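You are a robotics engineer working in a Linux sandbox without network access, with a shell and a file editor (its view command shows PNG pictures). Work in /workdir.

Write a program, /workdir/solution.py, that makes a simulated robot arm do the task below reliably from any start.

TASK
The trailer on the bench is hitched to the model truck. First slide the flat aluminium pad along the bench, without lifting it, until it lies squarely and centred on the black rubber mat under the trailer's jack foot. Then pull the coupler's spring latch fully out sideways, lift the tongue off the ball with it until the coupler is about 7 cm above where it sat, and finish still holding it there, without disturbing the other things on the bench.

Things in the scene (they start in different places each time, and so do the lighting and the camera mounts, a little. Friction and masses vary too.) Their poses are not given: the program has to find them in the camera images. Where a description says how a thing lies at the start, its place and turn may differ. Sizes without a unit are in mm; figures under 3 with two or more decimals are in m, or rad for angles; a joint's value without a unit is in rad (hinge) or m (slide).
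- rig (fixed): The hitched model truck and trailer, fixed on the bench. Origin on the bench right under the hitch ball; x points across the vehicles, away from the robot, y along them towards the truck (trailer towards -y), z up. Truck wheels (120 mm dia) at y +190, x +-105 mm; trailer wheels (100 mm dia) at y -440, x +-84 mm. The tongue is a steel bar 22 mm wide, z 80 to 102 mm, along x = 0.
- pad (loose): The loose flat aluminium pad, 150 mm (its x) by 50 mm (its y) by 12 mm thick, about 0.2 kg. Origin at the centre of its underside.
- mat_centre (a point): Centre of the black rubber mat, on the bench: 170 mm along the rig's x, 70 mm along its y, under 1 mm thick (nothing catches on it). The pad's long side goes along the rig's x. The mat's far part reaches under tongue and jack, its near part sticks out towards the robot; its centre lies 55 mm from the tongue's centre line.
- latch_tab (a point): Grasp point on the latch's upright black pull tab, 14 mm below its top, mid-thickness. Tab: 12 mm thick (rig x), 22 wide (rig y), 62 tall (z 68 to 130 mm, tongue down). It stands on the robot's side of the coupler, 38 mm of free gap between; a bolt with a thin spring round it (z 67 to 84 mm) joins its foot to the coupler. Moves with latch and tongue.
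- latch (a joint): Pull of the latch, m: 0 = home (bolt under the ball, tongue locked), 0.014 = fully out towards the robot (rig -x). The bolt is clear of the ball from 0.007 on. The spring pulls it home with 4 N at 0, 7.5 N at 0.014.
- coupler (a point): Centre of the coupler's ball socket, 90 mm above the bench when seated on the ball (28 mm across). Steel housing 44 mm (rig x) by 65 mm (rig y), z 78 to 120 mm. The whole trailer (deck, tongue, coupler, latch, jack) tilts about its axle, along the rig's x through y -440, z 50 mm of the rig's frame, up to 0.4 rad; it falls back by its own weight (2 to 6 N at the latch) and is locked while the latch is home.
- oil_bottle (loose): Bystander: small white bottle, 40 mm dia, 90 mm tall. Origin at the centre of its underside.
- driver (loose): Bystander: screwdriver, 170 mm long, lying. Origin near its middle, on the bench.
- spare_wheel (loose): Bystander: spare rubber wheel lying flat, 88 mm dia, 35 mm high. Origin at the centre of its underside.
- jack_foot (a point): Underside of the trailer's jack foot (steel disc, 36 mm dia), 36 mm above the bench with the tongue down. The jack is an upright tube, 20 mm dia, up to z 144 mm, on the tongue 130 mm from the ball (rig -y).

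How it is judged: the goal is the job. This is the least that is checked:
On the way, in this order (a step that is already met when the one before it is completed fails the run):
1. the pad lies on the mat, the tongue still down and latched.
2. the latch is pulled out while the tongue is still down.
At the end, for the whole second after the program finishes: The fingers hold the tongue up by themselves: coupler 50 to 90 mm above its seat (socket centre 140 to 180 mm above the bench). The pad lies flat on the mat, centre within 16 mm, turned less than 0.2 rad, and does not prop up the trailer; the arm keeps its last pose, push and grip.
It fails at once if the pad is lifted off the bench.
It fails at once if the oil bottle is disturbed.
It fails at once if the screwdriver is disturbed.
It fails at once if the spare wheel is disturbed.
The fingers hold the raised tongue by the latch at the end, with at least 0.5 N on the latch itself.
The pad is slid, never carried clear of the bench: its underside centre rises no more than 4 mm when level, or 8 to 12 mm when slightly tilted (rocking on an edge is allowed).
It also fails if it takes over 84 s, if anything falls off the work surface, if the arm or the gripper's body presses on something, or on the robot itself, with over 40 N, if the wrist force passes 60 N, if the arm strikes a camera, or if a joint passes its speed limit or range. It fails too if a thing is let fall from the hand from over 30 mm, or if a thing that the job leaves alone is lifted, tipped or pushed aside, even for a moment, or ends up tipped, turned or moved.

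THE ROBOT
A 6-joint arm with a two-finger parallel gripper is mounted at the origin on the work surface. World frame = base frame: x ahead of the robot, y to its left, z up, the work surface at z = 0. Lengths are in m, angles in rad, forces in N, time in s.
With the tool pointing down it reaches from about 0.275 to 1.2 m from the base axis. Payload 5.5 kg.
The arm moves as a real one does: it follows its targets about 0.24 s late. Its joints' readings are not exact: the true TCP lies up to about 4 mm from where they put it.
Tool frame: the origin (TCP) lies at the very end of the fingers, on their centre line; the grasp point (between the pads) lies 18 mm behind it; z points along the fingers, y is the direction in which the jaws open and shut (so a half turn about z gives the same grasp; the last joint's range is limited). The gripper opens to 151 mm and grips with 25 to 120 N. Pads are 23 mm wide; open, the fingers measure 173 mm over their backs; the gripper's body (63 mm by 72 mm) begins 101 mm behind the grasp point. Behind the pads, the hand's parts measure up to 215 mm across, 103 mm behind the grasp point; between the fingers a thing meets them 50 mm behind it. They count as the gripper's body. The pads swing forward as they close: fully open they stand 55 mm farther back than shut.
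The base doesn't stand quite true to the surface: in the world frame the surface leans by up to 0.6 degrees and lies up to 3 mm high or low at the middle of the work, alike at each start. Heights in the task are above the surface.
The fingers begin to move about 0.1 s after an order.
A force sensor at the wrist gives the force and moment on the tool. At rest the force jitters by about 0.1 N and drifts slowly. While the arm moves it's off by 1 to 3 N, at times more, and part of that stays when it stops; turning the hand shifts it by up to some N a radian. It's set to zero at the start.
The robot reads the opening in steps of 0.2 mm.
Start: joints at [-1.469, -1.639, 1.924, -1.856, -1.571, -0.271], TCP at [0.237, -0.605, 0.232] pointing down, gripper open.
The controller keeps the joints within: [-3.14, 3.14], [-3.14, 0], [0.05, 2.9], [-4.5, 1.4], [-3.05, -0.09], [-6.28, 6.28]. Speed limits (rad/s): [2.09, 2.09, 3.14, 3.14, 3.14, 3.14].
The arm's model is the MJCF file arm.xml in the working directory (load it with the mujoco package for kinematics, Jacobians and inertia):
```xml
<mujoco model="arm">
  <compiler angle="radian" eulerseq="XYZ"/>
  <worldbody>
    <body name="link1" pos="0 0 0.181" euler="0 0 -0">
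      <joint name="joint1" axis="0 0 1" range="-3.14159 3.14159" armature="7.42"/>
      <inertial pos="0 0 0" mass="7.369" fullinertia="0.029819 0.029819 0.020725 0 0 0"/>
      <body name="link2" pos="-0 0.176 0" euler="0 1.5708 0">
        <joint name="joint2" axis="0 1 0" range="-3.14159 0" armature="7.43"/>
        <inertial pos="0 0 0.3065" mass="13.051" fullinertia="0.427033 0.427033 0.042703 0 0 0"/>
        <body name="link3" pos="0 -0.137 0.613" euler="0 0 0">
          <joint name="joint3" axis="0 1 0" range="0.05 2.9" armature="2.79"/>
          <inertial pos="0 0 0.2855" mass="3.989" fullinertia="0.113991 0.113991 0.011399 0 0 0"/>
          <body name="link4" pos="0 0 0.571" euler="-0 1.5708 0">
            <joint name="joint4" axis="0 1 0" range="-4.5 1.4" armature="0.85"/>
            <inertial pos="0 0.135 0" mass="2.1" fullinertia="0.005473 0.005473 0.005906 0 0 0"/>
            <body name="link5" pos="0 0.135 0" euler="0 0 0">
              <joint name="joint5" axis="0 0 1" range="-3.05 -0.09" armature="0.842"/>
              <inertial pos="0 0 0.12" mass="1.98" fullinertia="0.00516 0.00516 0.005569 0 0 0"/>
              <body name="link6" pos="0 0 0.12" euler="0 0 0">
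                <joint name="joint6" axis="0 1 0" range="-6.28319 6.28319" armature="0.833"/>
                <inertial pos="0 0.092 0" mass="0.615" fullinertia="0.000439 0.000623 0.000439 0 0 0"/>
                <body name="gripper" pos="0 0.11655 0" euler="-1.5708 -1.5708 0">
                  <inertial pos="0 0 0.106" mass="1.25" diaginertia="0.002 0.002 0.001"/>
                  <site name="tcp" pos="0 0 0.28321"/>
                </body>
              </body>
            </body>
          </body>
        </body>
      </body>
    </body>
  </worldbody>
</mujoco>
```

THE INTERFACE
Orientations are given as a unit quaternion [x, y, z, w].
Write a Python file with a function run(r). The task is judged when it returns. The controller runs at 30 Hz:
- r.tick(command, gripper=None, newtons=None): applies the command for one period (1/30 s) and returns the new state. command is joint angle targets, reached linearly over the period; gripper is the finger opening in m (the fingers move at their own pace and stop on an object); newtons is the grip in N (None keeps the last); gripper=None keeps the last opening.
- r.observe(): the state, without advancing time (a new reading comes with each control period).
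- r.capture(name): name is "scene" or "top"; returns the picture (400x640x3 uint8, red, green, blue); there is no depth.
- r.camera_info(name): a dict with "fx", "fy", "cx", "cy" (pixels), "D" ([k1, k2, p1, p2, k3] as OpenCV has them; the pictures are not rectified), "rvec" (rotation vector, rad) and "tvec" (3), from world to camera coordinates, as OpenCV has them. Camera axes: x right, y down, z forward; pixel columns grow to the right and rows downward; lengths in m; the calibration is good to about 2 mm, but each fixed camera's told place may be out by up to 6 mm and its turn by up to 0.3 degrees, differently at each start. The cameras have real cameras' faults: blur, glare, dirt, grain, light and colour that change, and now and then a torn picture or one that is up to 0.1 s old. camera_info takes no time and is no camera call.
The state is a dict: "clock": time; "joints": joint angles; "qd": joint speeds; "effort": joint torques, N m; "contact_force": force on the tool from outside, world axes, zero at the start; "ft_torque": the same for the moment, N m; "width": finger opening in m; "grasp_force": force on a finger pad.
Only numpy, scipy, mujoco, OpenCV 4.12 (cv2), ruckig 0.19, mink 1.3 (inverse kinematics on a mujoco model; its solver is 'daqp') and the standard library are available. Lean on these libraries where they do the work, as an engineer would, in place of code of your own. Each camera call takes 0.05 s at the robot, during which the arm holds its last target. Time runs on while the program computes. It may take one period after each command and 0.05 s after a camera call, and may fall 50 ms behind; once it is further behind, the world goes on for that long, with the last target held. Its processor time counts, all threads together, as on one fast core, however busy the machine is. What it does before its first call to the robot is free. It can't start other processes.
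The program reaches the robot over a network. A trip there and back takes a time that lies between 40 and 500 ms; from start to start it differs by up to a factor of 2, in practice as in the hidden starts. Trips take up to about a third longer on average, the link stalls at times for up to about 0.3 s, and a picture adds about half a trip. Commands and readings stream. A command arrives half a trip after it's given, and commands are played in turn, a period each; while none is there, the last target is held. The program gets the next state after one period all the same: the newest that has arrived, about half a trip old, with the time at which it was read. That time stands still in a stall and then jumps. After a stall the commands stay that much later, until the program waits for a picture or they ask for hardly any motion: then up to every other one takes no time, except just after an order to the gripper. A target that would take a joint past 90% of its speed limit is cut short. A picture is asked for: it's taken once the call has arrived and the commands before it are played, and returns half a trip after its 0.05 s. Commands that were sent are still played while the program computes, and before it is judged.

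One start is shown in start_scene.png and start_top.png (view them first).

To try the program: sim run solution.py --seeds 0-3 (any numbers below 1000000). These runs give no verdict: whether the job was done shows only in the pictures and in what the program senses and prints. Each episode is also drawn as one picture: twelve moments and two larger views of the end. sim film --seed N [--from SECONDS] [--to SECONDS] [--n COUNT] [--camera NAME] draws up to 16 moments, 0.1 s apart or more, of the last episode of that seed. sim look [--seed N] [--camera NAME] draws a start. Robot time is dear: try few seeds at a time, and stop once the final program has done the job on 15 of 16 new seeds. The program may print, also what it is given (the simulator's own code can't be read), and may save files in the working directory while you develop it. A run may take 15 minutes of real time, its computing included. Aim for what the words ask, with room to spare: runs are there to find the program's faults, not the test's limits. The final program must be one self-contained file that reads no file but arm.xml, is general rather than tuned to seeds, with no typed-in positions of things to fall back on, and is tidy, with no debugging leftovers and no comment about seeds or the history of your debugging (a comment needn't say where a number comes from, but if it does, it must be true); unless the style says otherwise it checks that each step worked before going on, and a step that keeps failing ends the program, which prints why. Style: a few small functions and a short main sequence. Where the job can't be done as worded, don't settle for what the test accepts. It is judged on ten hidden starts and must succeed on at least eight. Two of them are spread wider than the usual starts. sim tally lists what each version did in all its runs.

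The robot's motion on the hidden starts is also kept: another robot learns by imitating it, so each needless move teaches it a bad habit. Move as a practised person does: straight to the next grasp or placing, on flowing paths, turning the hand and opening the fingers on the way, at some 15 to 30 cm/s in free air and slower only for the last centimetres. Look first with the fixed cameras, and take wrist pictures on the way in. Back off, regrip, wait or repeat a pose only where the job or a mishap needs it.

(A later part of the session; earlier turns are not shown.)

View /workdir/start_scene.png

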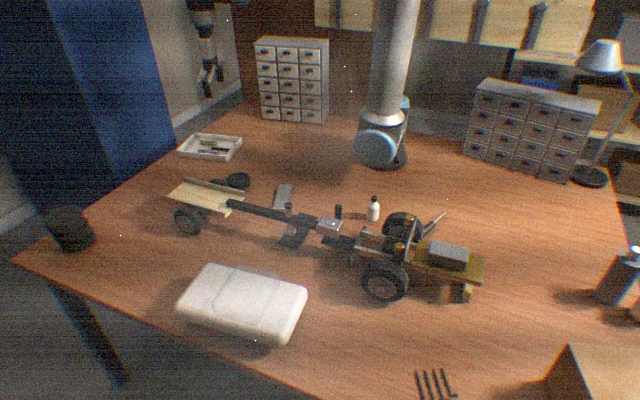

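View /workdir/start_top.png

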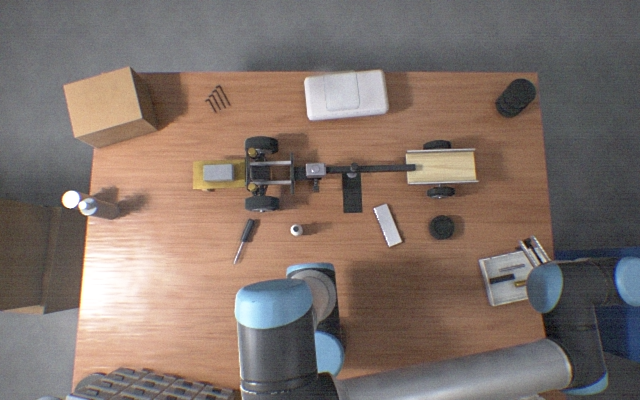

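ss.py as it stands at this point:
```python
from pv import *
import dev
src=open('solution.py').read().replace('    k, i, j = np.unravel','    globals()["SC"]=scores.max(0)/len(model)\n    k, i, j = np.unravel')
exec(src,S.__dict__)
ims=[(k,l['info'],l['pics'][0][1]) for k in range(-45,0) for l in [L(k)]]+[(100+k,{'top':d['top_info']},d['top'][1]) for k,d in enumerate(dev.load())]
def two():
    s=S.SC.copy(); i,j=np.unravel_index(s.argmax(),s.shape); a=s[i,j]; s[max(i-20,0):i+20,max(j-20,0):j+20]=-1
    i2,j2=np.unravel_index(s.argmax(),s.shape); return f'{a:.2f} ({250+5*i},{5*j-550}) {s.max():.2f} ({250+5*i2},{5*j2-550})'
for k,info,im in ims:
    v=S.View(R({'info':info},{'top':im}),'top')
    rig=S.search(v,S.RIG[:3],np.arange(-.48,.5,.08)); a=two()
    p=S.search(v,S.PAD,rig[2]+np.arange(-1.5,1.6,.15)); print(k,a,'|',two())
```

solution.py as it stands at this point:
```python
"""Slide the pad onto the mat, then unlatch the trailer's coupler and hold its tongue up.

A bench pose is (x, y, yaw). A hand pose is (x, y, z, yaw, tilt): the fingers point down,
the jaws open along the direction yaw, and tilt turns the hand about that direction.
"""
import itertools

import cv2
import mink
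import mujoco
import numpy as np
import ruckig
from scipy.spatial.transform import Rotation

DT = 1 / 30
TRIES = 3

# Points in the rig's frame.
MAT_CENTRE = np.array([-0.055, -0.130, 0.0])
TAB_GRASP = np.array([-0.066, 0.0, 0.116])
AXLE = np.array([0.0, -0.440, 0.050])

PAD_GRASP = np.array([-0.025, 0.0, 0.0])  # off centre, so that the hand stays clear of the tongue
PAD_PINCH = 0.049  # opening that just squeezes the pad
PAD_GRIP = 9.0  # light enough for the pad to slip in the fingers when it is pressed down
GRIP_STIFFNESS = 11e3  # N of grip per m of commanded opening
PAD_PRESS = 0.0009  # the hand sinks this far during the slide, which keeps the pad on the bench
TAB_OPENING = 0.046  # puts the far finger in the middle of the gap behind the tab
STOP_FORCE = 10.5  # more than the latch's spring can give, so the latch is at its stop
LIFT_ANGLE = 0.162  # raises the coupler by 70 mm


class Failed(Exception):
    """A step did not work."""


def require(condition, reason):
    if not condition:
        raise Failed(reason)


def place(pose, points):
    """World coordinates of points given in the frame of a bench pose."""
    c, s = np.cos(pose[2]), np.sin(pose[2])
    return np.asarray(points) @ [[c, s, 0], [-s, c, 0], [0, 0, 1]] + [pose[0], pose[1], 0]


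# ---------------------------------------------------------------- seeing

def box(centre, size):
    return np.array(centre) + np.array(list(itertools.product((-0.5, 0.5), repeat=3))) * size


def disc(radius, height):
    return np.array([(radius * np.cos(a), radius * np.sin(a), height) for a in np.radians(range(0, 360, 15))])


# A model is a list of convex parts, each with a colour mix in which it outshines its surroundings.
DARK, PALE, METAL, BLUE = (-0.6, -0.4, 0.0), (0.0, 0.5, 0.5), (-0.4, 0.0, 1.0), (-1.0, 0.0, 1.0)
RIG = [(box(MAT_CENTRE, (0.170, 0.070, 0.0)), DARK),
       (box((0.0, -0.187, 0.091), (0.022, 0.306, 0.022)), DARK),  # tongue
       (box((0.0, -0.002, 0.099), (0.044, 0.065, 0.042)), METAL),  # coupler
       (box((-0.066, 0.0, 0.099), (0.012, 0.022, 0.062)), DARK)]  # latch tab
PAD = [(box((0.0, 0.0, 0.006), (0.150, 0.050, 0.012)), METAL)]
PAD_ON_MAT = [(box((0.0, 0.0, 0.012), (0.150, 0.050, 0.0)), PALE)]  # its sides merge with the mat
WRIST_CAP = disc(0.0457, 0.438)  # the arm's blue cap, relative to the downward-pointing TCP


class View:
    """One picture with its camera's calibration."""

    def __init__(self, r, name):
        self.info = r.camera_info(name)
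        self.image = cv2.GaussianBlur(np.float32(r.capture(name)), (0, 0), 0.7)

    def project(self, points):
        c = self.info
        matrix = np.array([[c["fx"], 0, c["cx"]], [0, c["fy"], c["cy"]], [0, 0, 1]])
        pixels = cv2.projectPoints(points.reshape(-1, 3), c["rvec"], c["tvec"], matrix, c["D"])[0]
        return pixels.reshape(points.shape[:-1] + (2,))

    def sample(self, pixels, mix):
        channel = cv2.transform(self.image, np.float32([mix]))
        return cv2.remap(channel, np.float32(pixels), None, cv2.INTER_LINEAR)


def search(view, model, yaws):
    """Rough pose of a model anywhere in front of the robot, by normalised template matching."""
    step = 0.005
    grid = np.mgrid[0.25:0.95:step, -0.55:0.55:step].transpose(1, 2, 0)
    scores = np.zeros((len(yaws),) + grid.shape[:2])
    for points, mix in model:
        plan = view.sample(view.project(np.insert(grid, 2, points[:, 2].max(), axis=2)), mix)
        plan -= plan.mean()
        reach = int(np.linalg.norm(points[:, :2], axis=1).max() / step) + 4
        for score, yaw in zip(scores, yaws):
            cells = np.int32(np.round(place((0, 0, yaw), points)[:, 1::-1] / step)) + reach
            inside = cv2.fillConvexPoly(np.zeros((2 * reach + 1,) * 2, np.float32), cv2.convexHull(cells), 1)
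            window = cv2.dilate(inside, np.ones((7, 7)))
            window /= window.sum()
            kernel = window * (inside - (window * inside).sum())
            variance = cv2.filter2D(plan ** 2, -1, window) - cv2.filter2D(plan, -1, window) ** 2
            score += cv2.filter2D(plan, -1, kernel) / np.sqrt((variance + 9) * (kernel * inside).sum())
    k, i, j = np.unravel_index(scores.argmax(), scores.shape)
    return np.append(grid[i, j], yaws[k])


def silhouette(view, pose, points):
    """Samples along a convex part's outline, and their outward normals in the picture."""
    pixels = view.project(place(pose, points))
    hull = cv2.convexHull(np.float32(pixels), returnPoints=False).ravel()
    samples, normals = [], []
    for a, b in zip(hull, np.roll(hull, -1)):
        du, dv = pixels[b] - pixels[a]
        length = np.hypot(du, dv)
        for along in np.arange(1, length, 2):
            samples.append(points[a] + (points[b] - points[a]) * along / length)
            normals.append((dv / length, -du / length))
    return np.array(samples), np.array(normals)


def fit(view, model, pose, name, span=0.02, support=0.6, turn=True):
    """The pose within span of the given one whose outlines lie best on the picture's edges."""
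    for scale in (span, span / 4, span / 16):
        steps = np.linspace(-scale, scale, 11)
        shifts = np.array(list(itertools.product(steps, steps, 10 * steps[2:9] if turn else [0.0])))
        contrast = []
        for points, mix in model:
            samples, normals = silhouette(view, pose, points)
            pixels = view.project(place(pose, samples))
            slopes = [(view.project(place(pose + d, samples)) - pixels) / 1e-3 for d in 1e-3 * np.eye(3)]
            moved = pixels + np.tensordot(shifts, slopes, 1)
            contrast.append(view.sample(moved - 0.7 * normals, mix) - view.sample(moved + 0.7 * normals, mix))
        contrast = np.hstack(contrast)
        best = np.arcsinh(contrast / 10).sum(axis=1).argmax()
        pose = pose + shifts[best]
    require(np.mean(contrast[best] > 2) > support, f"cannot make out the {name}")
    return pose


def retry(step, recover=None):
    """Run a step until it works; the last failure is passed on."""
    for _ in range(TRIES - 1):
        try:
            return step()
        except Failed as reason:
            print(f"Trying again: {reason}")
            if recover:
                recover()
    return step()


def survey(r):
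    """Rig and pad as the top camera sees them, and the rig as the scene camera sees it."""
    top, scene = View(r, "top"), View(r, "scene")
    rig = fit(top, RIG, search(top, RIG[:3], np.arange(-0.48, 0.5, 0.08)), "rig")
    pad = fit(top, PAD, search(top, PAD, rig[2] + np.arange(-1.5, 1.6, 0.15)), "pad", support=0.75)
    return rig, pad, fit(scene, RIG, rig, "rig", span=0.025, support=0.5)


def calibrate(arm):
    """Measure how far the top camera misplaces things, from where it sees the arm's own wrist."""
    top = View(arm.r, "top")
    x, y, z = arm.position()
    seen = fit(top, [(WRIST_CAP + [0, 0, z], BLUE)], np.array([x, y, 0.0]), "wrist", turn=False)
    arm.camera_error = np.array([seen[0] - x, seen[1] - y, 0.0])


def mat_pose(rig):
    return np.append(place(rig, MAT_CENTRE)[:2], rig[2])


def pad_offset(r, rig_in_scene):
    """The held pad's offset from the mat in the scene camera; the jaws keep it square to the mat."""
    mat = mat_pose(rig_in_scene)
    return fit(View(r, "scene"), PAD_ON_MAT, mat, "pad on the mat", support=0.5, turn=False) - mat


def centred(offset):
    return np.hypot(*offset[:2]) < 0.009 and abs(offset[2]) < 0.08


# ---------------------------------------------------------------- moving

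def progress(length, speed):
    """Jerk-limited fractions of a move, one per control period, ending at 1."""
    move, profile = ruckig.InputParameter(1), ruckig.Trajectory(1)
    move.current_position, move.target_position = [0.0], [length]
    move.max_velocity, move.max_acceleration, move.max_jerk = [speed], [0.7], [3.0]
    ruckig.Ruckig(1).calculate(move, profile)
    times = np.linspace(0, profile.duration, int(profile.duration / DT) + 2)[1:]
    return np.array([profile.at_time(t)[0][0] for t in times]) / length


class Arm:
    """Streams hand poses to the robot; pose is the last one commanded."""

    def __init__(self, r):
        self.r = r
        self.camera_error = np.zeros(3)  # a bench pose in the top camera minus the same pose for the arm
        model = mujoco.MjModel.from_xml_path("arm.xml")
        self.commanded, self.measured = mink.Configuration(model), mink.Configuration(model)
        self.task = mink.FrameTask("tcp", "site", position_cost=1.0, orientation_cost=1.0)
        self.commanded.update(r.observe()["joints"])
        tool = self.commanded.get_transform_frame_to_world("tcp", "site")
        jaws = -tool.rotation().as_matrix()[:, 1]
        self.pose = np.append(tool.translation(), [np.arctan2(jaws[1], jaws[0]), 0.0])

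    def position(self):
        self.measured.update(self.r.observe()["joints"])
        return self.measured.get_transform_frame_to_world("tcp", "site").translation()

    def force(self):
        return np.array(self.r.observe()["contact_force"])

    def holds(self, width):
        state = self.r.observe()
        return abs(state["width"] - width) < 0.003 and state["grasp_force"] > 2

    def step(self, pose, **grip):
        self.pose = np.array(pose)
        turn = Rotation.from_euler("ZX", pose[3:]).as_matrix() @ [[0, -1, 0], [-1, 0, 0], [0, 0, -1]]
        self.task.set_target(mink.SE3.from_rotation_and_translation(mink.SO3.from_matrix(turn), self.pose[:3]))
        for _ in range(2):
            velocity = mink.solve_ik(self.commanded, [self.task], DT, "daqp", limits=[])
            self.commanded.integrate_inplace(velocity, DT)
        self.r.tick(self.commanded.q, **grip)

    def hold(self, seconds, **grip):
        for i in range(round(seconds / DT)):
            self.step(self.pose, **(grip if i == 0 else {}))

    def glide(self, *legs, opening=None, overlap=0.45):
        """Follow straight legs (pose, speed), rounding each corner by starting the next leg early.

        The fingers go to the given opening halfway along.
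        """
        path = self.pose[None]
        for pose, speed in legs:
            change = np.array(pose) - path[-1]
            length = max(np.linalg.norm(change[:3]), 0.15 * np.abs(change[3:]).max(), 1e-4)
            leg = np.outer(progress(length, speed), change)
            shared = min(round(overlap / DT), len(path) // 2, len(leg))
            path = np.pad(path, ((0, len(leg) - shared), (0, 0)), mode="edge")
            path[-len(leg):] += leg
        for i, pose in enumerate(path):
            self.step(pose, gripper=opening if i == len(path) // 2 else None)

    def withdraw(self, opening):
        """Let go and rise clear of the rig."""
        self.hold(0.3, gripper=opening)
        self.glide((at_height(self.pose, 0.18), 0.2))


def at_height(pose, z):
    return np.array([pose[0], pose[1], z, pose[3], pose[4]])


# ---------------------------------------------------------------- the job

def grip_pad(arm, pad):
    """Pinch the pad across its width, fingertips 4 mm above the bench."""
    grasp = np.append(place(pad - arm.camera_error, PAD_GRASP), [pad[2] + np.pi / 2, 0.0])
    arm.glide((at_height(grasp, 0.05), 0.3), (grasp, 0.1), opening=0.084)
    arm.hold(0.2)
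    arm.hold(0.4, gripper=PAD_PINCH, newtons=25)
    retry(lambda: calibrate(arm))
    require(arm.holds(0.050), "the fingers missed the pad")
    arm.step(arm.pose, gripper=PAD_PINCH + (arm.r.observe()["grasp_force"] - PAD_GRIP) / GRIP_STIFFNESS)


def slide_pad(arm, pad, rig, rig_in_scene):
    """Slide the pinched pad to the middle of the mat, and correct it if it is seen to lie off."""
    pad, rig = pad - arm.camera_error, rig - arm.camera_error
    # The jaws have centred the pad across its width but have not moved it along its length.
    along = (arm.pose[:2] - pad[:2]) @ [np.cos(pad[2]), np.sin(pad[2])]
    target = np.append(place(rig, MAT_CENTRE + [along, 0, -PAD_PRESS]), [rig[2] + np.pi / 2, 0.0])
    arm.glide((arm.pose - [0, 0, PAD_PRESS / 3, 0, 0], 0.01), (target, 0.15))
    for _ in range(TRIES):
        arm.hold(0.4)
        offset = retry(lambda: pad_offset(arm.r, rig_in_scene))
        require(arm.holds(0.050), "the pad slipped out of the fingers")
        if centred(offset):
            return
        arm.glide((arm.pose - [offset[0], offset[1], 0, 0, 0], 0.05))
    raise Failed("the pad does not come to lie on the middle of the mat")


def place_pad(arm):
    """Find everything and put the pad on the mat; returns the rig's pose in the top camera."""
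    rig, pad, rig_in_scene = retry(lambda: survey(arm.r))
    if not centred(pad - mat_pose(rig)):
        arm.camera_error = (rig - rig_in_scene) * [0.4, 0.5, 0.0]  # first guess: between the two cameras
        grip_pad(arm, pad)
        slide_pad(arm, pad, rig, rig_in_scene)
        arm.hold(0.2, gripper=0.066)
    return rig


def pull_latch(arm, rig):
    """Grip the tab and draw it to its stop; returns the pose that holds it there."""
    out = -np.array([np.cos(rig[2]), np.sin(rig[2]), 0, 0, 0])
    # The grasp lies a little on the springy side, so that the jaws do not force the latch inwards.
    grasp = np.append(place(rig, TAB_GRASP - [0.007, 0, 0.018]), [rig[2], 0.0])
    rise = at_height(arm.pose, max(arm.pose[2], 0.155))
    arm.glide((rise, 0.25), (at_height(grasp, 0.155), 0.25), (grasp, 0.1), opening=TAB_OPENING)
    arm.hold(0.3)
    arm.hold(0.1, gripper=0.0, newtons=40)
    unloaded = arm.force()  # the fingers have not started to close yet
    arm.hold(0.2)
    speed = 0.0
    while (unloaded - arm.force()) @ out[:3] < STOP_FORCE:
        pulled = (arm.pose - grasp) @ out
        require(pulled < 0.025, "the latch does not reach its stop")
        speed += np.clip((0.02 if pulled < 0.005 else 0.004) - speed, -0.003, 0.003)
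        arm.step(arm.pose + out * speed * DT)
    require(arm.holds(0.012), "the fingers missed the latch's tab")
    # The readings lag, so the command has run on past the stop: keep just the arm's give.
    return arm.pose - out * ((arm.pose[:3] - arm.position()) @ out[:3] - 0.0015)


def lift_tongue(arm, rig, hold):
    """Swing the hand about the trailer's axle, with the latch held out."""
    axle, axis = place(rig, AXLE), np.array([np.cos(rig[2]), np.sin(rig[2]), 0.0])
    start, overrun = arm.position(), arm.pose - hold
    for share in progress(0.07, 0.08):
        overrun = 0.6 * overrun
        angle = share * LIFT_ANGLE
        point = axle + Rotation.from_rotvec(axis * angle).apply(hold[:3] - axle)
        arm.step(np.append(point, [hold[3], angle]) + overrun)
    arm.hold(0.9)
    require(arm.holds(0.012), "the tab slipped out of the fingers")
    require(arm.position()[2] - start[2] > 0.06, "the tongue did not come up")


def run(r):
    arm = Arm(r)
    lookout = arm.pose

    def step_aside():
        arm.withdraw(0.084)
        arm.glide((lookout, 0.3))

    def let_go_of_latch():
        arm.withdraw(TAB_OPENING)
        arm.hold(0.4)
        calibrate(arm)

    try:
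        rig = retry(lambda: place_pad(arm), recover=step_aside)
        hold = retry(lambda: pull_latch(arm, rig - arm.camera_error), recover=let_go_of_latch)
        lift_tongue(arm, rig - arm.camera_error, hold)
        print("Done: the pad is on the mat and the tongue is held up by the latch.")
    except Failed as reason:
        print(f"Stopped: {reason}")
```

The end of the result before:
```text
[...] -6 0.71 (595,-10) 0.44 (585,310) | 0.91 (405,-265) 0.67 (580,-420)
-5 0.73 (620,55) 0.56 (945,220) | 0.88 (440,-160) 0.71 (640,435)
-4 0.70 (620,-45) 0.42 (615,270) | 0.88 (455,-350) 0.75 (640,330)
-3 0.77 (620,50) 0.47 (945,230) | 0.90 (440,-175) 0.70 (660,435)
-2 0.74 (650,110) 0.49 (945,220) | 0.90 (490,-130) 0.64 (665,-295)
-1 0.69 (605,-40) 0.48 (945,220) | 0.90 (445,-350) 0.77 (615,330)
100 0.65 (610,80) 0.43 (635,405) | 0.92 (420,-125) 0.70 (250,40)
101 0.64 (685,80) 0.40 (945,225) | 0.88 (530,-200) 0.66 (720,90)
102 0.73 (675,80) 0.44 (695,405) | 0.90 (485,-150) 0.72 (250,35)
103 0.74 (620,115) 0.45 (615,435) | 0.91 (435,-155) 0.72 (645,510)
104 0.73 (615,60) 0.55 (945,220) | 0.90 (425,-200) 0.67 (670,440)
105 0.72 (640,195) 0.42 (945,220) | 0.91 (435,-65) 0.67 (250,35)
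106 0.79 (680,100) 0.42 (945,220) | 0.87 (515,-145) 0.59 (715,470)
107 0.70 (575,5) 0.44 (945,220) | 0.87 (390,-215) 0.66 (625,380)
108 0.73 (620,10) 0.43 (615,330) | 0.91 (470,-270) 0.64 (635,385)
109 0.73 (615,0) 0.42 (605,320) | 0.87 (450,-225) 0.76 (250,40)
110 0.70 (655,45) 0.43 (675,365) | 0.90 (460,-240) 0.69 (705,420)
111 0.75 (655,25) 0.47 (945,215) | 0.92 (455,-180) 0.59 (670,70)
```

```bash
cd /workdir; python - <<'E'
s=open('solution.py').read()
def rep(a,b):
    global s
    assert a in s,a
    s=s.replace(a,b)
rep('''def search(view, model, yaws):
    """Rough pose of a model anywhere in front of the robot, by normalised template matching."""
    step = 0.005
    grid = np.mgrid[0.25:0.95:step, -0.55:0.55:step].transpose(1, 2, 0)
''','''def correlate(image, kernel):
    return cv2.filter2D(image, -1, kernel, borderType=cv2.BORDER_CONSTANT)


def search(view, model, frame, xs, ys, yaws):
    """Rough pose of a model within the given ranges of a bench frame, by normalised template matching."""
    step = 0.005
    grid = place(frame, np.mgrid[xs[0]:xs[1]:step, ys[0]:ys[1]:step, 0:1].squeeze().transpose(1, 2, 0))
''')
rep("np.insert(grid, 2, points[:, 2].max(), axis=2)","grid + [0, 0, points[:, 2].max()]")
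rep("cv2.filter2D(plan ** 2, -1, window) - cv2.filter2D(plan, -1, window) ** 2","correlate(plan ** 2, window) - correlate(plan, window) ** 2")
rep("cv2.filter2D(plan, -1, kernel)","correlate(plan, kernel)")
rep("np.append(grid[i, j], yaws[k])","np.append(grid[i, j, :2], frame[2] + yaws[k])")
rep('''    rig = fit(top, RIG, search(top, RIG[:3], np.arange(-0.48, 0.5, 0.08)), "rig")
    pad = fit(top, PAD, search(top, PAD, rig[2] + np.arange(-1.5, 1.6, 0.15)), "pad", support=0.75)
''','''    rig = search(top, RIG[:3], (0, 0, 0), (0.3, 0.95), (-0.6, 0.6), np.arange(-0.48, 0.5, 0.08))
    rig = fit(top, RIG, rig, "rig")
    pad = search(top, PAD, rig, (-0.45, 0.04), (-0.65, 0.25), np.arange(-1.5, 1.6, 0.15))  # the robot's side
    pad = fit(top, PAD, pad, "pad", support=0.75)
''')
open('solution.py','w').write(s)
s=open('ss.py').read()
s=s[:s.index('for k,info,im')].replace("pics'][0][1]) for k in range(-45,0) for l in [L(k)]]","pics'][0][1]) for k in range(-45,0) for l in [L(k)]]+[(0,L(-26)['info'],[p for p in L(-26)['pics'] if p[0]=='top'][2][1])]")+'''
for k,info,im in ims:
    v=S.View(R({'info':info},{'top':im}),'top')
    rig=S.search(v,S.RIG[:3],(0,0,0),(.3,.95),(-.6,.6),np.arange(-.48,.5,.08)); a=two().split();rig=S.fit(v,S.RIG,rig,'rig')
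    p=S.search(v,S.PAD,rig,(-.45,.04),(-.65,.25),np.arange(-1.5,1.6,.15));b=two().split();p=S.fit(v,S.PAD,p,'pad',support=.75)
    print(k,a[0],a[2],'|',b[0],b[2],rig*1e3,p*1e3)
'''
open('ss.py','w').write(s)
E
python ss.py
```

```text
-45 0.73 0.45 | 0.91 0.62 [621.2 112.7  12.5] [ 437.1 -158.1 -262.5]
-44 0.65 0.43 | 0.90 0.65 [610.5  81.3 -80. ] [ 422.5 -126.   105. ]
-43 0.64 0.38 | 0.87 0.57 [688.5  79.5  75. ] [ 529.4 -201.5    5. ]
-42 0.72 0.38 | 0.90 0.55 [635.2 197.  -40. ] [ 436.6  -67.7 -397.5]
-41 0.70 0.43 | 0.91 0.70 [581.8   2.3 -42.5] [ 389.6 -215.7  217.5]
-40 0.73 0.42 | 0.91 0.80 [613.5   0.2  37.5] [ 449.6 -229.5  375. ]
-39 0.65 0.43 | 0.90 0.65 [610.5  81.3 -80. ] [ 422.5 -126.   105. ]
-38 0.64 0.38 | 0.87 0.57 [688.5  79.5  75. ] [ 529.4 -201.5    5. ]
-37 0.74 0.43 | 0.91 0.71 [674.8  78.8 -67.5] [ 484.  -149.1 -422.5]
-36 0.73 0.45 | 0.91 0.58 [614.8  59.3 -72.5] [ 421.4 -199.9 -332.5]
-35 0.72 0.38 | 0.90 0.55 [635.2 197.  -40. ] [ 436.6  -67.7 -397.5]
-34 0.79 0.41 | 0.88 0.57 [684.   98.5 -12.5] [ 514.9 -148.7 -155. ]
-33 0.70 0.43 | 0.91 0.70 [581.8   2.3 -42.5] [ 389.6 -215.7  217.5]
-32 0.73 0.42 | 0.91 0.80 [613.5   0.2  37.5] [ 449.6 -229.5  375. ]
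-31 0.64 0.38 | 0.87 0.57 [688.5  79.5  75. ] [ 529.4 -201.5    5. ]
-30 0.73 0.43 | 0.91 0.57 [626.2   8.5  45. ] [ 469.8 -270.4  -57.5]
-29 0.70 0.43 | 0.92 0.67 [656.8  43.  -62.5] [ 460.9 -240.2  222.5]
-28 0.71 0.43 | 0.93 0.72 [655.2  24.5 -72.5] [ 454.  -182.3 -370. ]
-27 0.74 0.37 | 0.93 0.56 [632.2  46.3 -57.5] [ 435.7 -230.2 -357.5]
-26 0.67 0.38 | 0.89 0.58 [617.   45.8 -37.5] [ 421.1 -166.2 -430. ]
-25 0.75 0.38 | 0.89 0.58 [680.   86.3  62.5] [ 521.8 -181.4  240. ]
-24 0.72 0.39 | 0.92 0.63 [656.8 151.  -72.5] [473.3 -88.4 255. ]
-23 0.75 0.42 | 0.88 0.67 [649.2 121.5  10. ] [ 470.  -102.8  -92.5]
-22 0.73 0.44 | 0.88 0.71 [585.  -16.5 -30. ] [ 403.9 -275.6   27.5]
-21 0.70 0.44 | 0.91 0.72 [644.5 -37.5  60. ] [ 494.  -343.7  190. ]
-20 0.71 0.44 | 0.89 0.60 [621.   80.  -57.5] [ 427.5 -146.  -127.5]
-19 0.75 0.43 | 0.90 0.70 [671.  101.5  -2.5] [ 491.  -186.8   32.5]
-18 0.77 0.36 | 0.88 0.72 [ 611.8 -108.7  -10. ] [ 444.1 -402.3 -247.5]
-17 0.67 0.39 | 0.89 0.55 [632.2 101.8  35. ] [ 465.6 -205.6  432.5]
-16 0.66 0.39 | 0.90 0.62 [611.5  67.8 -50. ] [ 422.7 -179.9 -147.5]
-15 0.75 0.44 | 0.90 0.65 [591.5  93.8  10. ] [ 421.4 -167.7   55. ]
-14 0.67 0.43 | 0.91 0.81 [678.8 -63.2  32.5] [ 504.5 -334.9  310. ]
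-13 0.72 0.42 | 0.91 0.58 [635. 163. -40.] [443.9 -56.2 -87.5]
-12 0.67 0.38 | 0.88 0.65 [673.8 142.3 -45. ] [ 471.6 -138.9 -230. ]
-11 0.69 0.43 | 0.92 0.65 [659.8  85.3 -52.5] [ 465.8 -201.6 -380. ]
-10 0.68 0.41 | 0.92 0.63 [648.5  29.5 -22.5] [ 474.4 -264.2  265. ]
-9 0.73 0.38 | 0.88 0.55 [664.8  68.5  12.5] [ 498.6 -198.1 -160. ]
-8 0.74 0.44 | 0.89 0.58 [632.8  17.8   7.5] [ 467.  -216.5  367.5]
-7 0.75 0.38 | 0.89 0.68 [666.5  96.5 -82.5] [ 462.4 -126.9   87.5]
-6 0.71 0.44 | 0.90 0.65 [592.  -9.  20.] [ 406.6 -268.   -10. ]
-5 0.73 0.45 | 0.88 0.56 [618.5  57.3  22.5] [ 442.  -160.5   80. ]
-4 0.70 0.42 | 0.89 0.64 [627.2 -48.7  40. ] [ 453.7 -352.2  157.5]
-3 0.77 0.41 | 0.91 0.57 [624.5  48.3 -12.5] [ 442.1 -179.2 -342.5]
-2 0.74 0.41 | 0.89 0.70 [655.  107.7  65. ] [ 492.6 -134.  -327.5]
-1 0.69 0.41 | 0.89 0.69 [607.8 -41.   52.5] [ 447.2 -351.5  127.5]
0 0.41 0.38 | 0.82 0.61 [617.8  45.  -40. ] [559.1 -83.9 -50. ]
100 0.65 0.43 | 0.90 0.65 [610.5  81.3 -80. ] [ 422.5 -126.   105. ]
101 0.64 0.38 | 0.87 0.59 [689.2  79.5  70. ] [ 529.1 -201.4    2.5]
102 0.73 0.44 | 0.90 0.70 [674.8  78.8 -67.5] [ 484.  -149.1 -422.5]
103 0.74 0.45 | 0.91 0.62 [620.8 112.5  12.5] [ 437.3 -158.1 -262.5]
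104 0.73 0.45 | 0.91 0.58 [614.8  59.3 -72.5] [ 421.4 -199.9 -332.5]
105 0.72 0.38 | 0.90 0.55 [635.2 197.  -40. ] [ 436.6  -67.7 -397.5]
106 0.79 0.41 | 0.88 0.60 [684.2  98.5 -12.5] [ 514.9 -148.7 -155. ]
107 0.70 0.43 | 0.91 0.70 [581.8   2.3 -42.5] [ 390.1 -215.4  215. ]
108 0.73 0.43 | 0.90 0.56 [626.2   8.5  45. ] [ 469.8 -270.6  -62.5]
109 0.73 0.42 | 0.91 0.80 [613.5   0.2  37.5] [ 449.9 -229.5  380. ]
110 0.70 0.43 | 0.92 0.67 [656.2  43.3 -60. ] [ 461.1 -240.2  222.5]
111 0.75 0.41 | 0.93 0.71 [655.2  24.5 -72.5] [ 454.3 -182.3 -372.5]
```

```bash
cd /workdir; cat >> ss.py <<'E'
    if float(b[2])>.69:
        x,y=eval(b[3]); print('   second',S.place(rig,[(x-250)/1e3-.45,(y+550)/1e3-.65,0])*1e3, 'rigframe',x-700,y-100)
E
python ss.py | grep -B1 second | grep second
```

```text
   second [164.4 190.2   0. ] rigframe -425 170
   second [187.4 154.4   0. ] rigframe -420 170
   second [246.3  42.6   0. ] rigframe -425 -65
   second [164.4 190.2   0. ] rigframe -425 170
   second [187.4 154.4   0. ] rigframe -420 170
   second [235.3  40.    0. ] rigframe -420 -15
   second [165.3 166.2   0. ] rigframe -425 170
   second [ 259.7 -636.7    0. ] rigframe -420 -575
   second [250.9  52.6   0. ] rigframe -420 -50
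   second [ 230.5 -730.     0. ] rigframe -375 -625
   second [ 272.7 -651.8    0. ] rigframe -425 -575
   second [233.2  45.2   0. ] rigframe -425 -35
   second [246.3  42.6   0. ] rigframe -425 -65
   second [164.4 190.2   0. ] rigframe -425 170
   second [187.4 154.4   0. ] rigframe -420 170
   second [230.3  40.3   0. ] rigframe -425 -15
```

```bash
cd /workdir; python - <<'E'
s=open('solution.py').read()
s=s.replace("    k, i, j = np.unravel","    scores[:, np.linalg.norm(grid, axis=2) < 0.3] = 0  # too near the arm's base to work on\n    k, i, j = np.unravel").replace("(-0.65, 0.25)","(-0.55, 0.25)")
open('solution.py','w').write(s)
E
sed -i 's/-.65/-.55/g' ss.py; python ss.py | grep '|' | awk '{print $5,$6}' | sort -k2 | tail -3
sim run solution.py --seeds 300-307 | grep -v -e printed -e drawn | sed 's/(forces.*limit)//'; sim run solution.py --seeds 308-315 | grep -v -e printed -e drawn | sed 's/(forces.*limit)//'
python - <<'E'
import cv2,glob,numpy as np
o=[]
for s in range(300,316):
    im=cv2.imread(glob.glob(f'pics/film_*_{s}.png')[0])
    o.append(np.hstack([cv2.resize(im[90:185,65:260],(300,146),interpolation=cv2.INTER_CUBIC)]*1+[im[675+175:675+321,730:1130]]) )
im=np.vstack([np.hstack(o[i:i+2]) for i in range(0,16,2)]);cv2.imwrite('b.png',cv2.resize(im,None,fx=1.4,fy=1.4,interpolation=cv2.INTER_CUBIC))
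E
```

View /workdir/b.png

```bash
cd /workdir; sim tally | tail -30; sed -n '1,35p;245,350p' solution.py
```

```text
0.91 0.66
0.88 0.67
0.93 0.69
seed 300: ran (16.42 s, 0.35 s of it while the program computed)
  peaks : {'wrist_N': 18.66, 'joint_speed': 0.6}
    Done: the pad is on the mat and the tongue is held up by the latch.
seed 301: ran (15.65 s, 0.36 s of it while the program computed)
  peaks : {'wrist_N': 18.82, 'joint_speed': 0.6}
    Done: the pad is on the mat and the tongue is held up by the latch.
seed 302: ran (16.44 s, 0.33 s of it while the program computed)
  peaks : {'wrist_N': 19.47, 'joint_speed': 0.6}
    Done: the pad is on the mat and the tongue is held up by the latch.
seed 303: ran (16.29 s, 0.35 s of it while the program computed)
  peaks : {'wrist_N': 16.91, 'joint_speed': 0.59}
    Done: the pad is on the mat and the tongue is held up by the latch.
seed 304: ran (16.77 s, 0.35 s of it while the program computed)
  peaks : {'wrist_N': 18.41, 'joint_speed': 0.6}
    Done: the pad is on the mat and the tongue is held up by the latch.
seed 305: ran (16.77 s, 0.36 s of it while the program computed)
  peaks : {'wrist_N': 17.75, 'joint_speed': 0.59}
    Done: the pad is on the mat and the tongue is held up by the latch.
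seed 306: ran (16.17 s, 0.36 s of it while the program computed)
  peaks : {'wrist_N': 20.72, 'joint_speed': 0.6}
    Done: the pad is on the mat and the tongue is held up by the latch.
seed 307: ran (17.99 s, 0.36 s of it while the program computed)
  peaks : {'wrist_N': 20.09, 'joint_speed': 0.6}
    Done: the pad is on the mat and the tongue is held up by the latch.
8 run
seed 308: ran (16.46 s, 0.35 s of it while the program computed)
  peaks : {'wrist_N': 18.37, 'joint_speed': 0.58}
    Done: the pad is on the mat and the tongue is held up by the latch.
seed 309: ran (16.6 s, 0.34 s of it while the program computed)
  peaks : {'wrist_N': 18.37, 'joint_speed': 0.59}
    Done: the pad is on the mat and the tongue is held up by the latch.
seed 310: ran (17.71 s, 0.34 s of it while the program computed)
  peaks : {'wrist_N': 17.31, 'joint_speed': 0.59}
    Done: the pad is on the mat and the tongue is held up by the latch.
seed 311: ran (16.54 s, 0.36 s of it while the program computed)
  peaks : {'wrist_N': 19.73, 'joint_speed': 0.6}
    Done: the pad is on the mat and the tongue is held up by the latch.
seed 312: ran (15.82 s, 0.33 s of it while the program computed)
  peaks : {'wrist_N': 18.33, 'joint_speed': 0.61}
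    Done: the pad is on the mat and the tongue is held up by the latch.
seed 313: ran (17.02 s, 0.35 s of it while the program computed)
  peaks : {'wrist_N': 19.76, 'joint_speed': 0.58}
    Done: the pad is on the mat and the tongue is held up by the latch.
seed 314: ran (15.85 s, 0.36 s of it while the program computed)
  peaks : {'wrist_N': 17.64, 'joint_speed': 0.59}
    Done: the pad is on the mat and the tongue is held up by the latch.
seed 315: ran (15.78 s, 0.34 s of it while the program computed)
  peaks : {'wrist_N': 18.66, 'joint_speed': 0.59}
    Done: the pad is on the mat and the tongue is held up by the latch.
8 run
```

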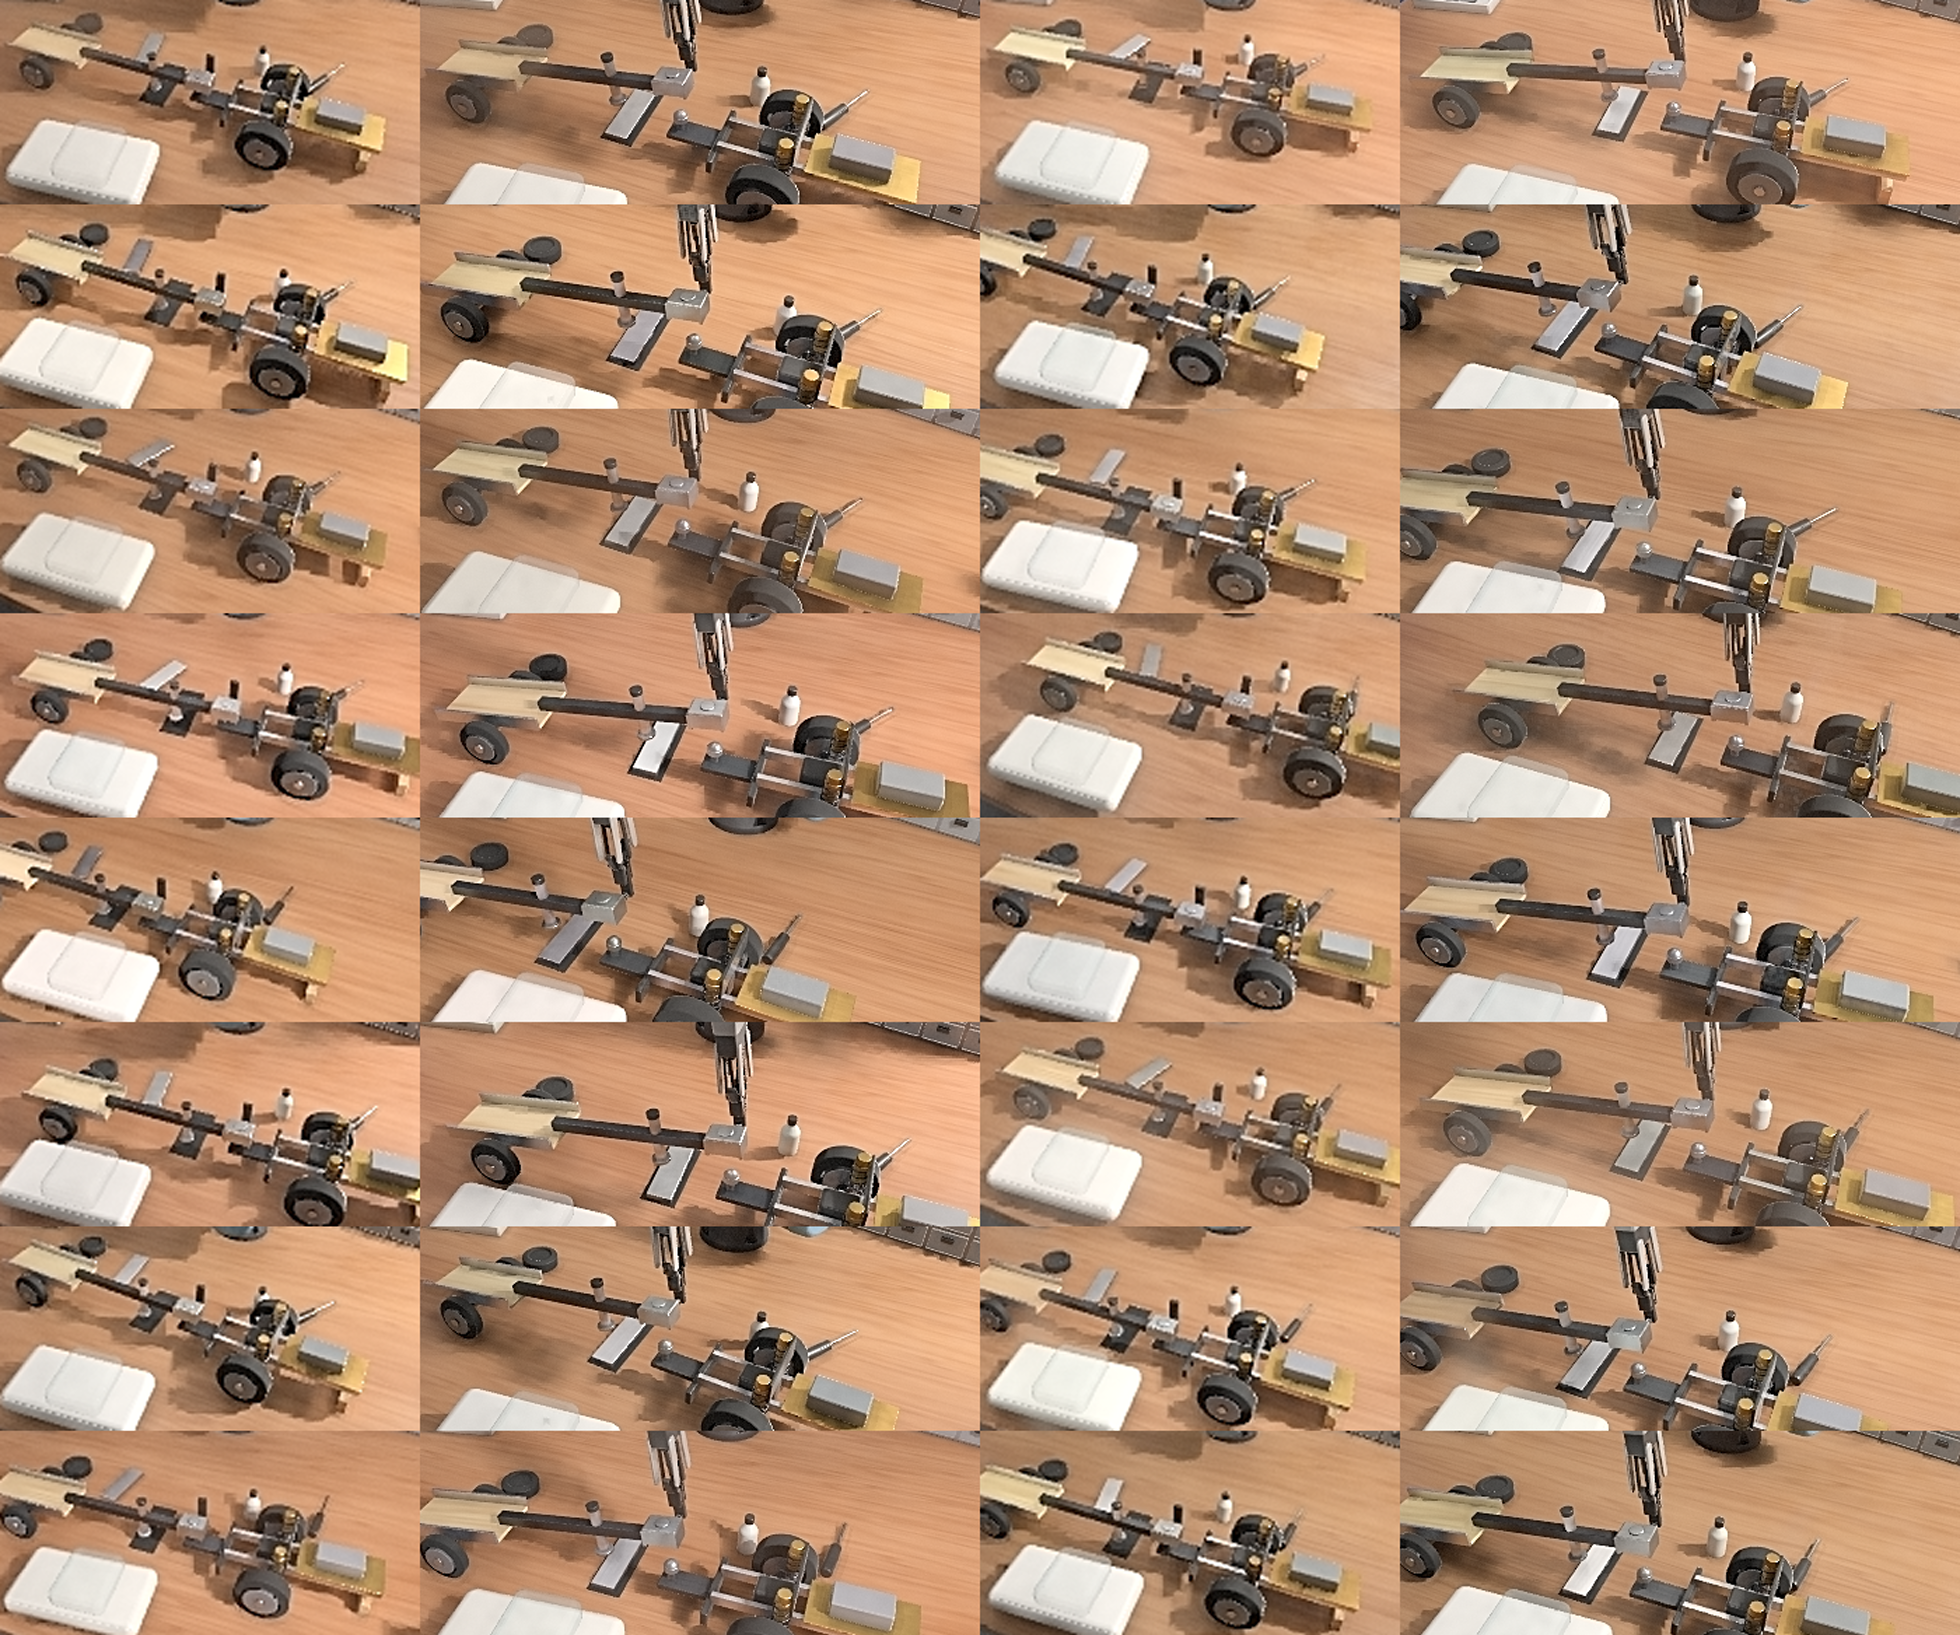

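```text
version 1, grab.py: 2 runs, on seeds 0-1; peak wrist force 0 N, highest fall 0 mm, largest shift of a thing to be left alone 0 mm
version 2, grab.py: 10 runs, on seeds 2-11; peak wrist force 0 N, highest fall 0 mm, largest shift of a thing to be left alone 0 mm
version 3, exp.py: 1 runs, on seeds 3; peak wrist force 61 N, highest fall 0 mm, largest shift of a thing to be left alone 0 mm
version 4, exp.py: 1 runs, on seeds 3; peak wrist force 17 N, highest fall 0 mm, largest shift of a thing to be left alone 0 mm
version 5, exp2.py: 5 runs, on seeds 0-1,5,7,9; peak wrist force 13 N, highest fall 0 mm, largest shift of a thing to be left alone 0 mm
version 6, wrap.py: 8 runs, on seeds 0-2,4-7,9; peak wrist force 25 N, highest fall 0 mm, largest shift of a thing to be left alone 0 mm
version 7, wrap.py: 28 runs, on seeds 1,8,10-11,100-107,200-215; peak wrist force 22 N, highest fall 0 mm, largest shift of a thing to be left alone 0 mm
version 8, fault1.py: 1 runs, on seeds 12; peak wrist force 20 N, highest fall 0 mm, largest shift of a thing to be left alone 0 mm
version 9, fault2.py: 1 runs, on seeds 13; peak wrist force 18 N, highest fall 0 mm, largest shift of a thing to be left alone 0 mm
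version 10, fault1.py: 1 runs, on seeds 14; peak wrist force 19 N, highest fall 0 mm, largest shift of a thing to be left alone 0 mm
version 11, solution.py as it stands: 16 runs, on seeds 300-315; peak wrist force 21 N, highest fall 0 mm, largest shift of a thing to be left alone 0 mm
"""Slide the pad onto the mat, then unlatch the trailer's coupler and hold its tongue up.

A bench pose is (x, y, yaw). A hand pose is (x, y, z, yaw, tilt): the fingers point down,
the jaws open along the direction yaw, and tilt turns the hand about that direction.
"""
import itertools

import cv2
import mink
import mujoco
import numpy as np
import ruckig
from scipy.spatial.transform import Rotation

DT = 1 / 30
TRIES = 3

# Points in the rig's frame.
MAT_CENTRE = np.array([-0.055, -0.130, 0.0])
TAB_GRASP = np.array([-0.066, 0.0, 0.116])
AXLE = np.array([0.0, -0.440, 0.050])

PAD_GRASP = np.array([-0.025, 0.0, 0.0])  # off centre, so that the hand stays clear of the tongue
PAD_PINCH = 0.049  # opening that just squeezes the pad
PAD_GRIP = 9.0  # light enough for the pad to slip in the fingers when it is pressed down
GRIP_STIFFNESS = 11e3  # N of grip per m of commanded opening
PAD_PRESS = 0.0009  # the hand sinks this far during the slide, which keeps the pad on the bench
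TAB_OPENING = 0.046  # puts the far finger in the middle of the gap behind the tab
STOP_FORCE = 10.5  # more than the latch's spring can give, so the latch is at its stop
LIFT_ANGLE = 0.162  # raises the coupler by 70 mm


class Failed(Exception):
    """A step did not work."""

        path = self.pose[None]
        for pose, speed in legs:
            change = np.array(pose) - path[-1]
            length = max(np.linalg.norm(change[:3]), 0.15 * np.abs(change[3:]).max(), 1e-4)
            leg = np.outer(progress(length, speed), change)
            shared = min(round(overlap / DT), len(path) // 2, len(leg))
            path = np.pad(path, ((0, len(leg) - shared), (0, 0)), mode="edge")
            path[-len(leg):] += leg
        for i, pose in enumerate(path):
            self.step(pose, gripper=opening if i == len(path) // 2 else None)

    def withdraw(self, opening):
        """Let go and rise clear of the rig."""
        self.hold(0.3, gripper=opening)
        self.glide((at_height(self.pose, 0.18), 0.2))


def at_height(pose, z):
    return np.array([pose[0], pose[1], z, pose[3], pose[4]])


# ---------------------------------------------------------------- the job

def grip_pad(arm, pad):
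    """Pinch the pad across its width, fingertips 4 mm above the bench."""
    grasp = np.append(place(pad - arm.camera_error, PAD_GRASP), [pad[2] + np.pi / 2, 0.0])
    arm.glide((at_height(grasp, 0.05), 0.3), (grasp, 0.1), opening=0.084)
    arm.hold(0.2)
    arm.hold(0.4, gripper=PAD_PINCH, newtons=25)
    retry(lambda: calibrate(arm))
    require(arm.holds(0.050), "the fingers missed the pad")
    arm.step(arm.pose, gripper=PAD_PINCH + (arm.r.observe()["grasp_force"] - PAD_GRIP) / GRIP_STIFFNESS)


def slide_pad(arm, pad, rig, rig_in_scene):
    """Slide the pinched pad to the middle of the mat, and correct it if it is seen to lie off."""
    pad, rig = pad - arm.camera_error, rig - arm.camera_error
    # The jaws have centred the pad across its width but have not moved it along its length.
    along = (arm.pose[:2] - pad[:2]) @ [np.cos(pad[2]), np.sin(pad[2])]
    target = np.append(place(rig, MAT_CENTRE + [along, 0, -PAD_PRESS]), [rig[2] + np.pi / 2, 0.0])
    arm.glide((arm.pose - [0, 0, PAD_PRESS / 3, 0, 0], 0.01), (target, 0.15))
    for _ in range(TRIES):
        arm.hold(0.4)
        offset = retry(lambda: pad_offset(arm.r, rig_in_scene))
        require(arm.holds(0.050), "the pad slipped out of the fingers")
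        if centred(offset):
            return
        arm.glide((arm.pose - [offset[0], offset[1], 0, 0, 0], 0.05))
    raise Failed("the pad does not come to lie on the middle of the mat")


def place_pad(arm):
    """Find everything and put the pad on the mat; returns the rig's pose in the top camera."""
    rig, pad, rig_in_scene = retry(lambda: survey(arm.r))
    if not centred(pad - mat_pose(rig)):
        arm.camera_error = (rig - rig_in_scene) * [0.4, 0.5, 0.0]  # first guess: between the two cameras
        grip_pad(arm, pad)
        slide_pad(arm, pad, rig, rig_in_scene)
        arm.hold(0.2, gripper=0.066)
    return rig


def pull_latch(arm, rig):
    """Grip the tab and draw it to its stop; returns the pose that holds it there."""
    out = -np.array([np.cos(rig[2]), np.sin(rig[2]), 0, 0, 0])
    # The grasp lies a little on the springy side, so that the jaws do not force the latch inwards.
    grasp = np.append(place(rig, TAB_GRASP - [0.007, 0, 0.018]), [rig[2], 0.0])
    rise = at_height(arm.pose, max(arm.pose[2], 0.155))
    arm.glide((rise, 0.25), (at_height(grasp, 0.155), 0.25), (grasp, 0.1), opening=TAB_OPENING)
    arm.hold(0.3)
    arm.hold(0.1, gripper=0.0, newtons=40)
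    unloaded = arm.force()  # the fingers have not started to close yet
    arm.hold(0.2)
    speed = 0.0
    while (unloaded - arm.force()) @ out[:3] < STOP_FORCE:
        pulled = (arm.pose - grasp) @ out
        require(pulled < 0.025, "the latch does not reach its stop")
        speed += np.clip((0.02 if pulled < 0.005 else 0.004) - speed, -0.003, 0.003)
        arm.step(arm.pose + out * speed * DT)
    require(arm.holds(0.012), "the fingers missed the latch's tab")
    # The readings lag, so the command has run on past the stop: keep just the arm's give.
    return arm.pose - out * ((arm.pose[:3] - arm.position()) @ out[:3] - 0.0015)


def lift_tongue(arm, rig, hold):
    """Swing the hand about the trailer's axle, with the latch held out."""
    axle, axis = place(rig, AXLE), np.array([np.cos(rig[2]), np.sin(rig[2]), 0.0])
    start, overrun = arm.position(), arm.pose - hold
    for share in progress(0.07, 0.08):
        overrun = 0.6 * overrun
        angle = share * LIFT_ANGLE
        point = axle + Rotation.from_rotvec(axis * angle).apply(hold[:3] - axle)
        arm.step(np.append(point, [hold[3], angle]) + overrun)
    arm.hold(0.9)
    require(arm.holds(0.012), "the tab slipped out of the fingers")
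    require(arm.position()[2] - start[2] > 0.06, "the tongue did not come up")


def run(r):
    arm = Arm(r)
    lookout = arm.pose

    def step_aside():
        arm.withdraw(0.084)
        arm.glide((lookout, 0.3))
```

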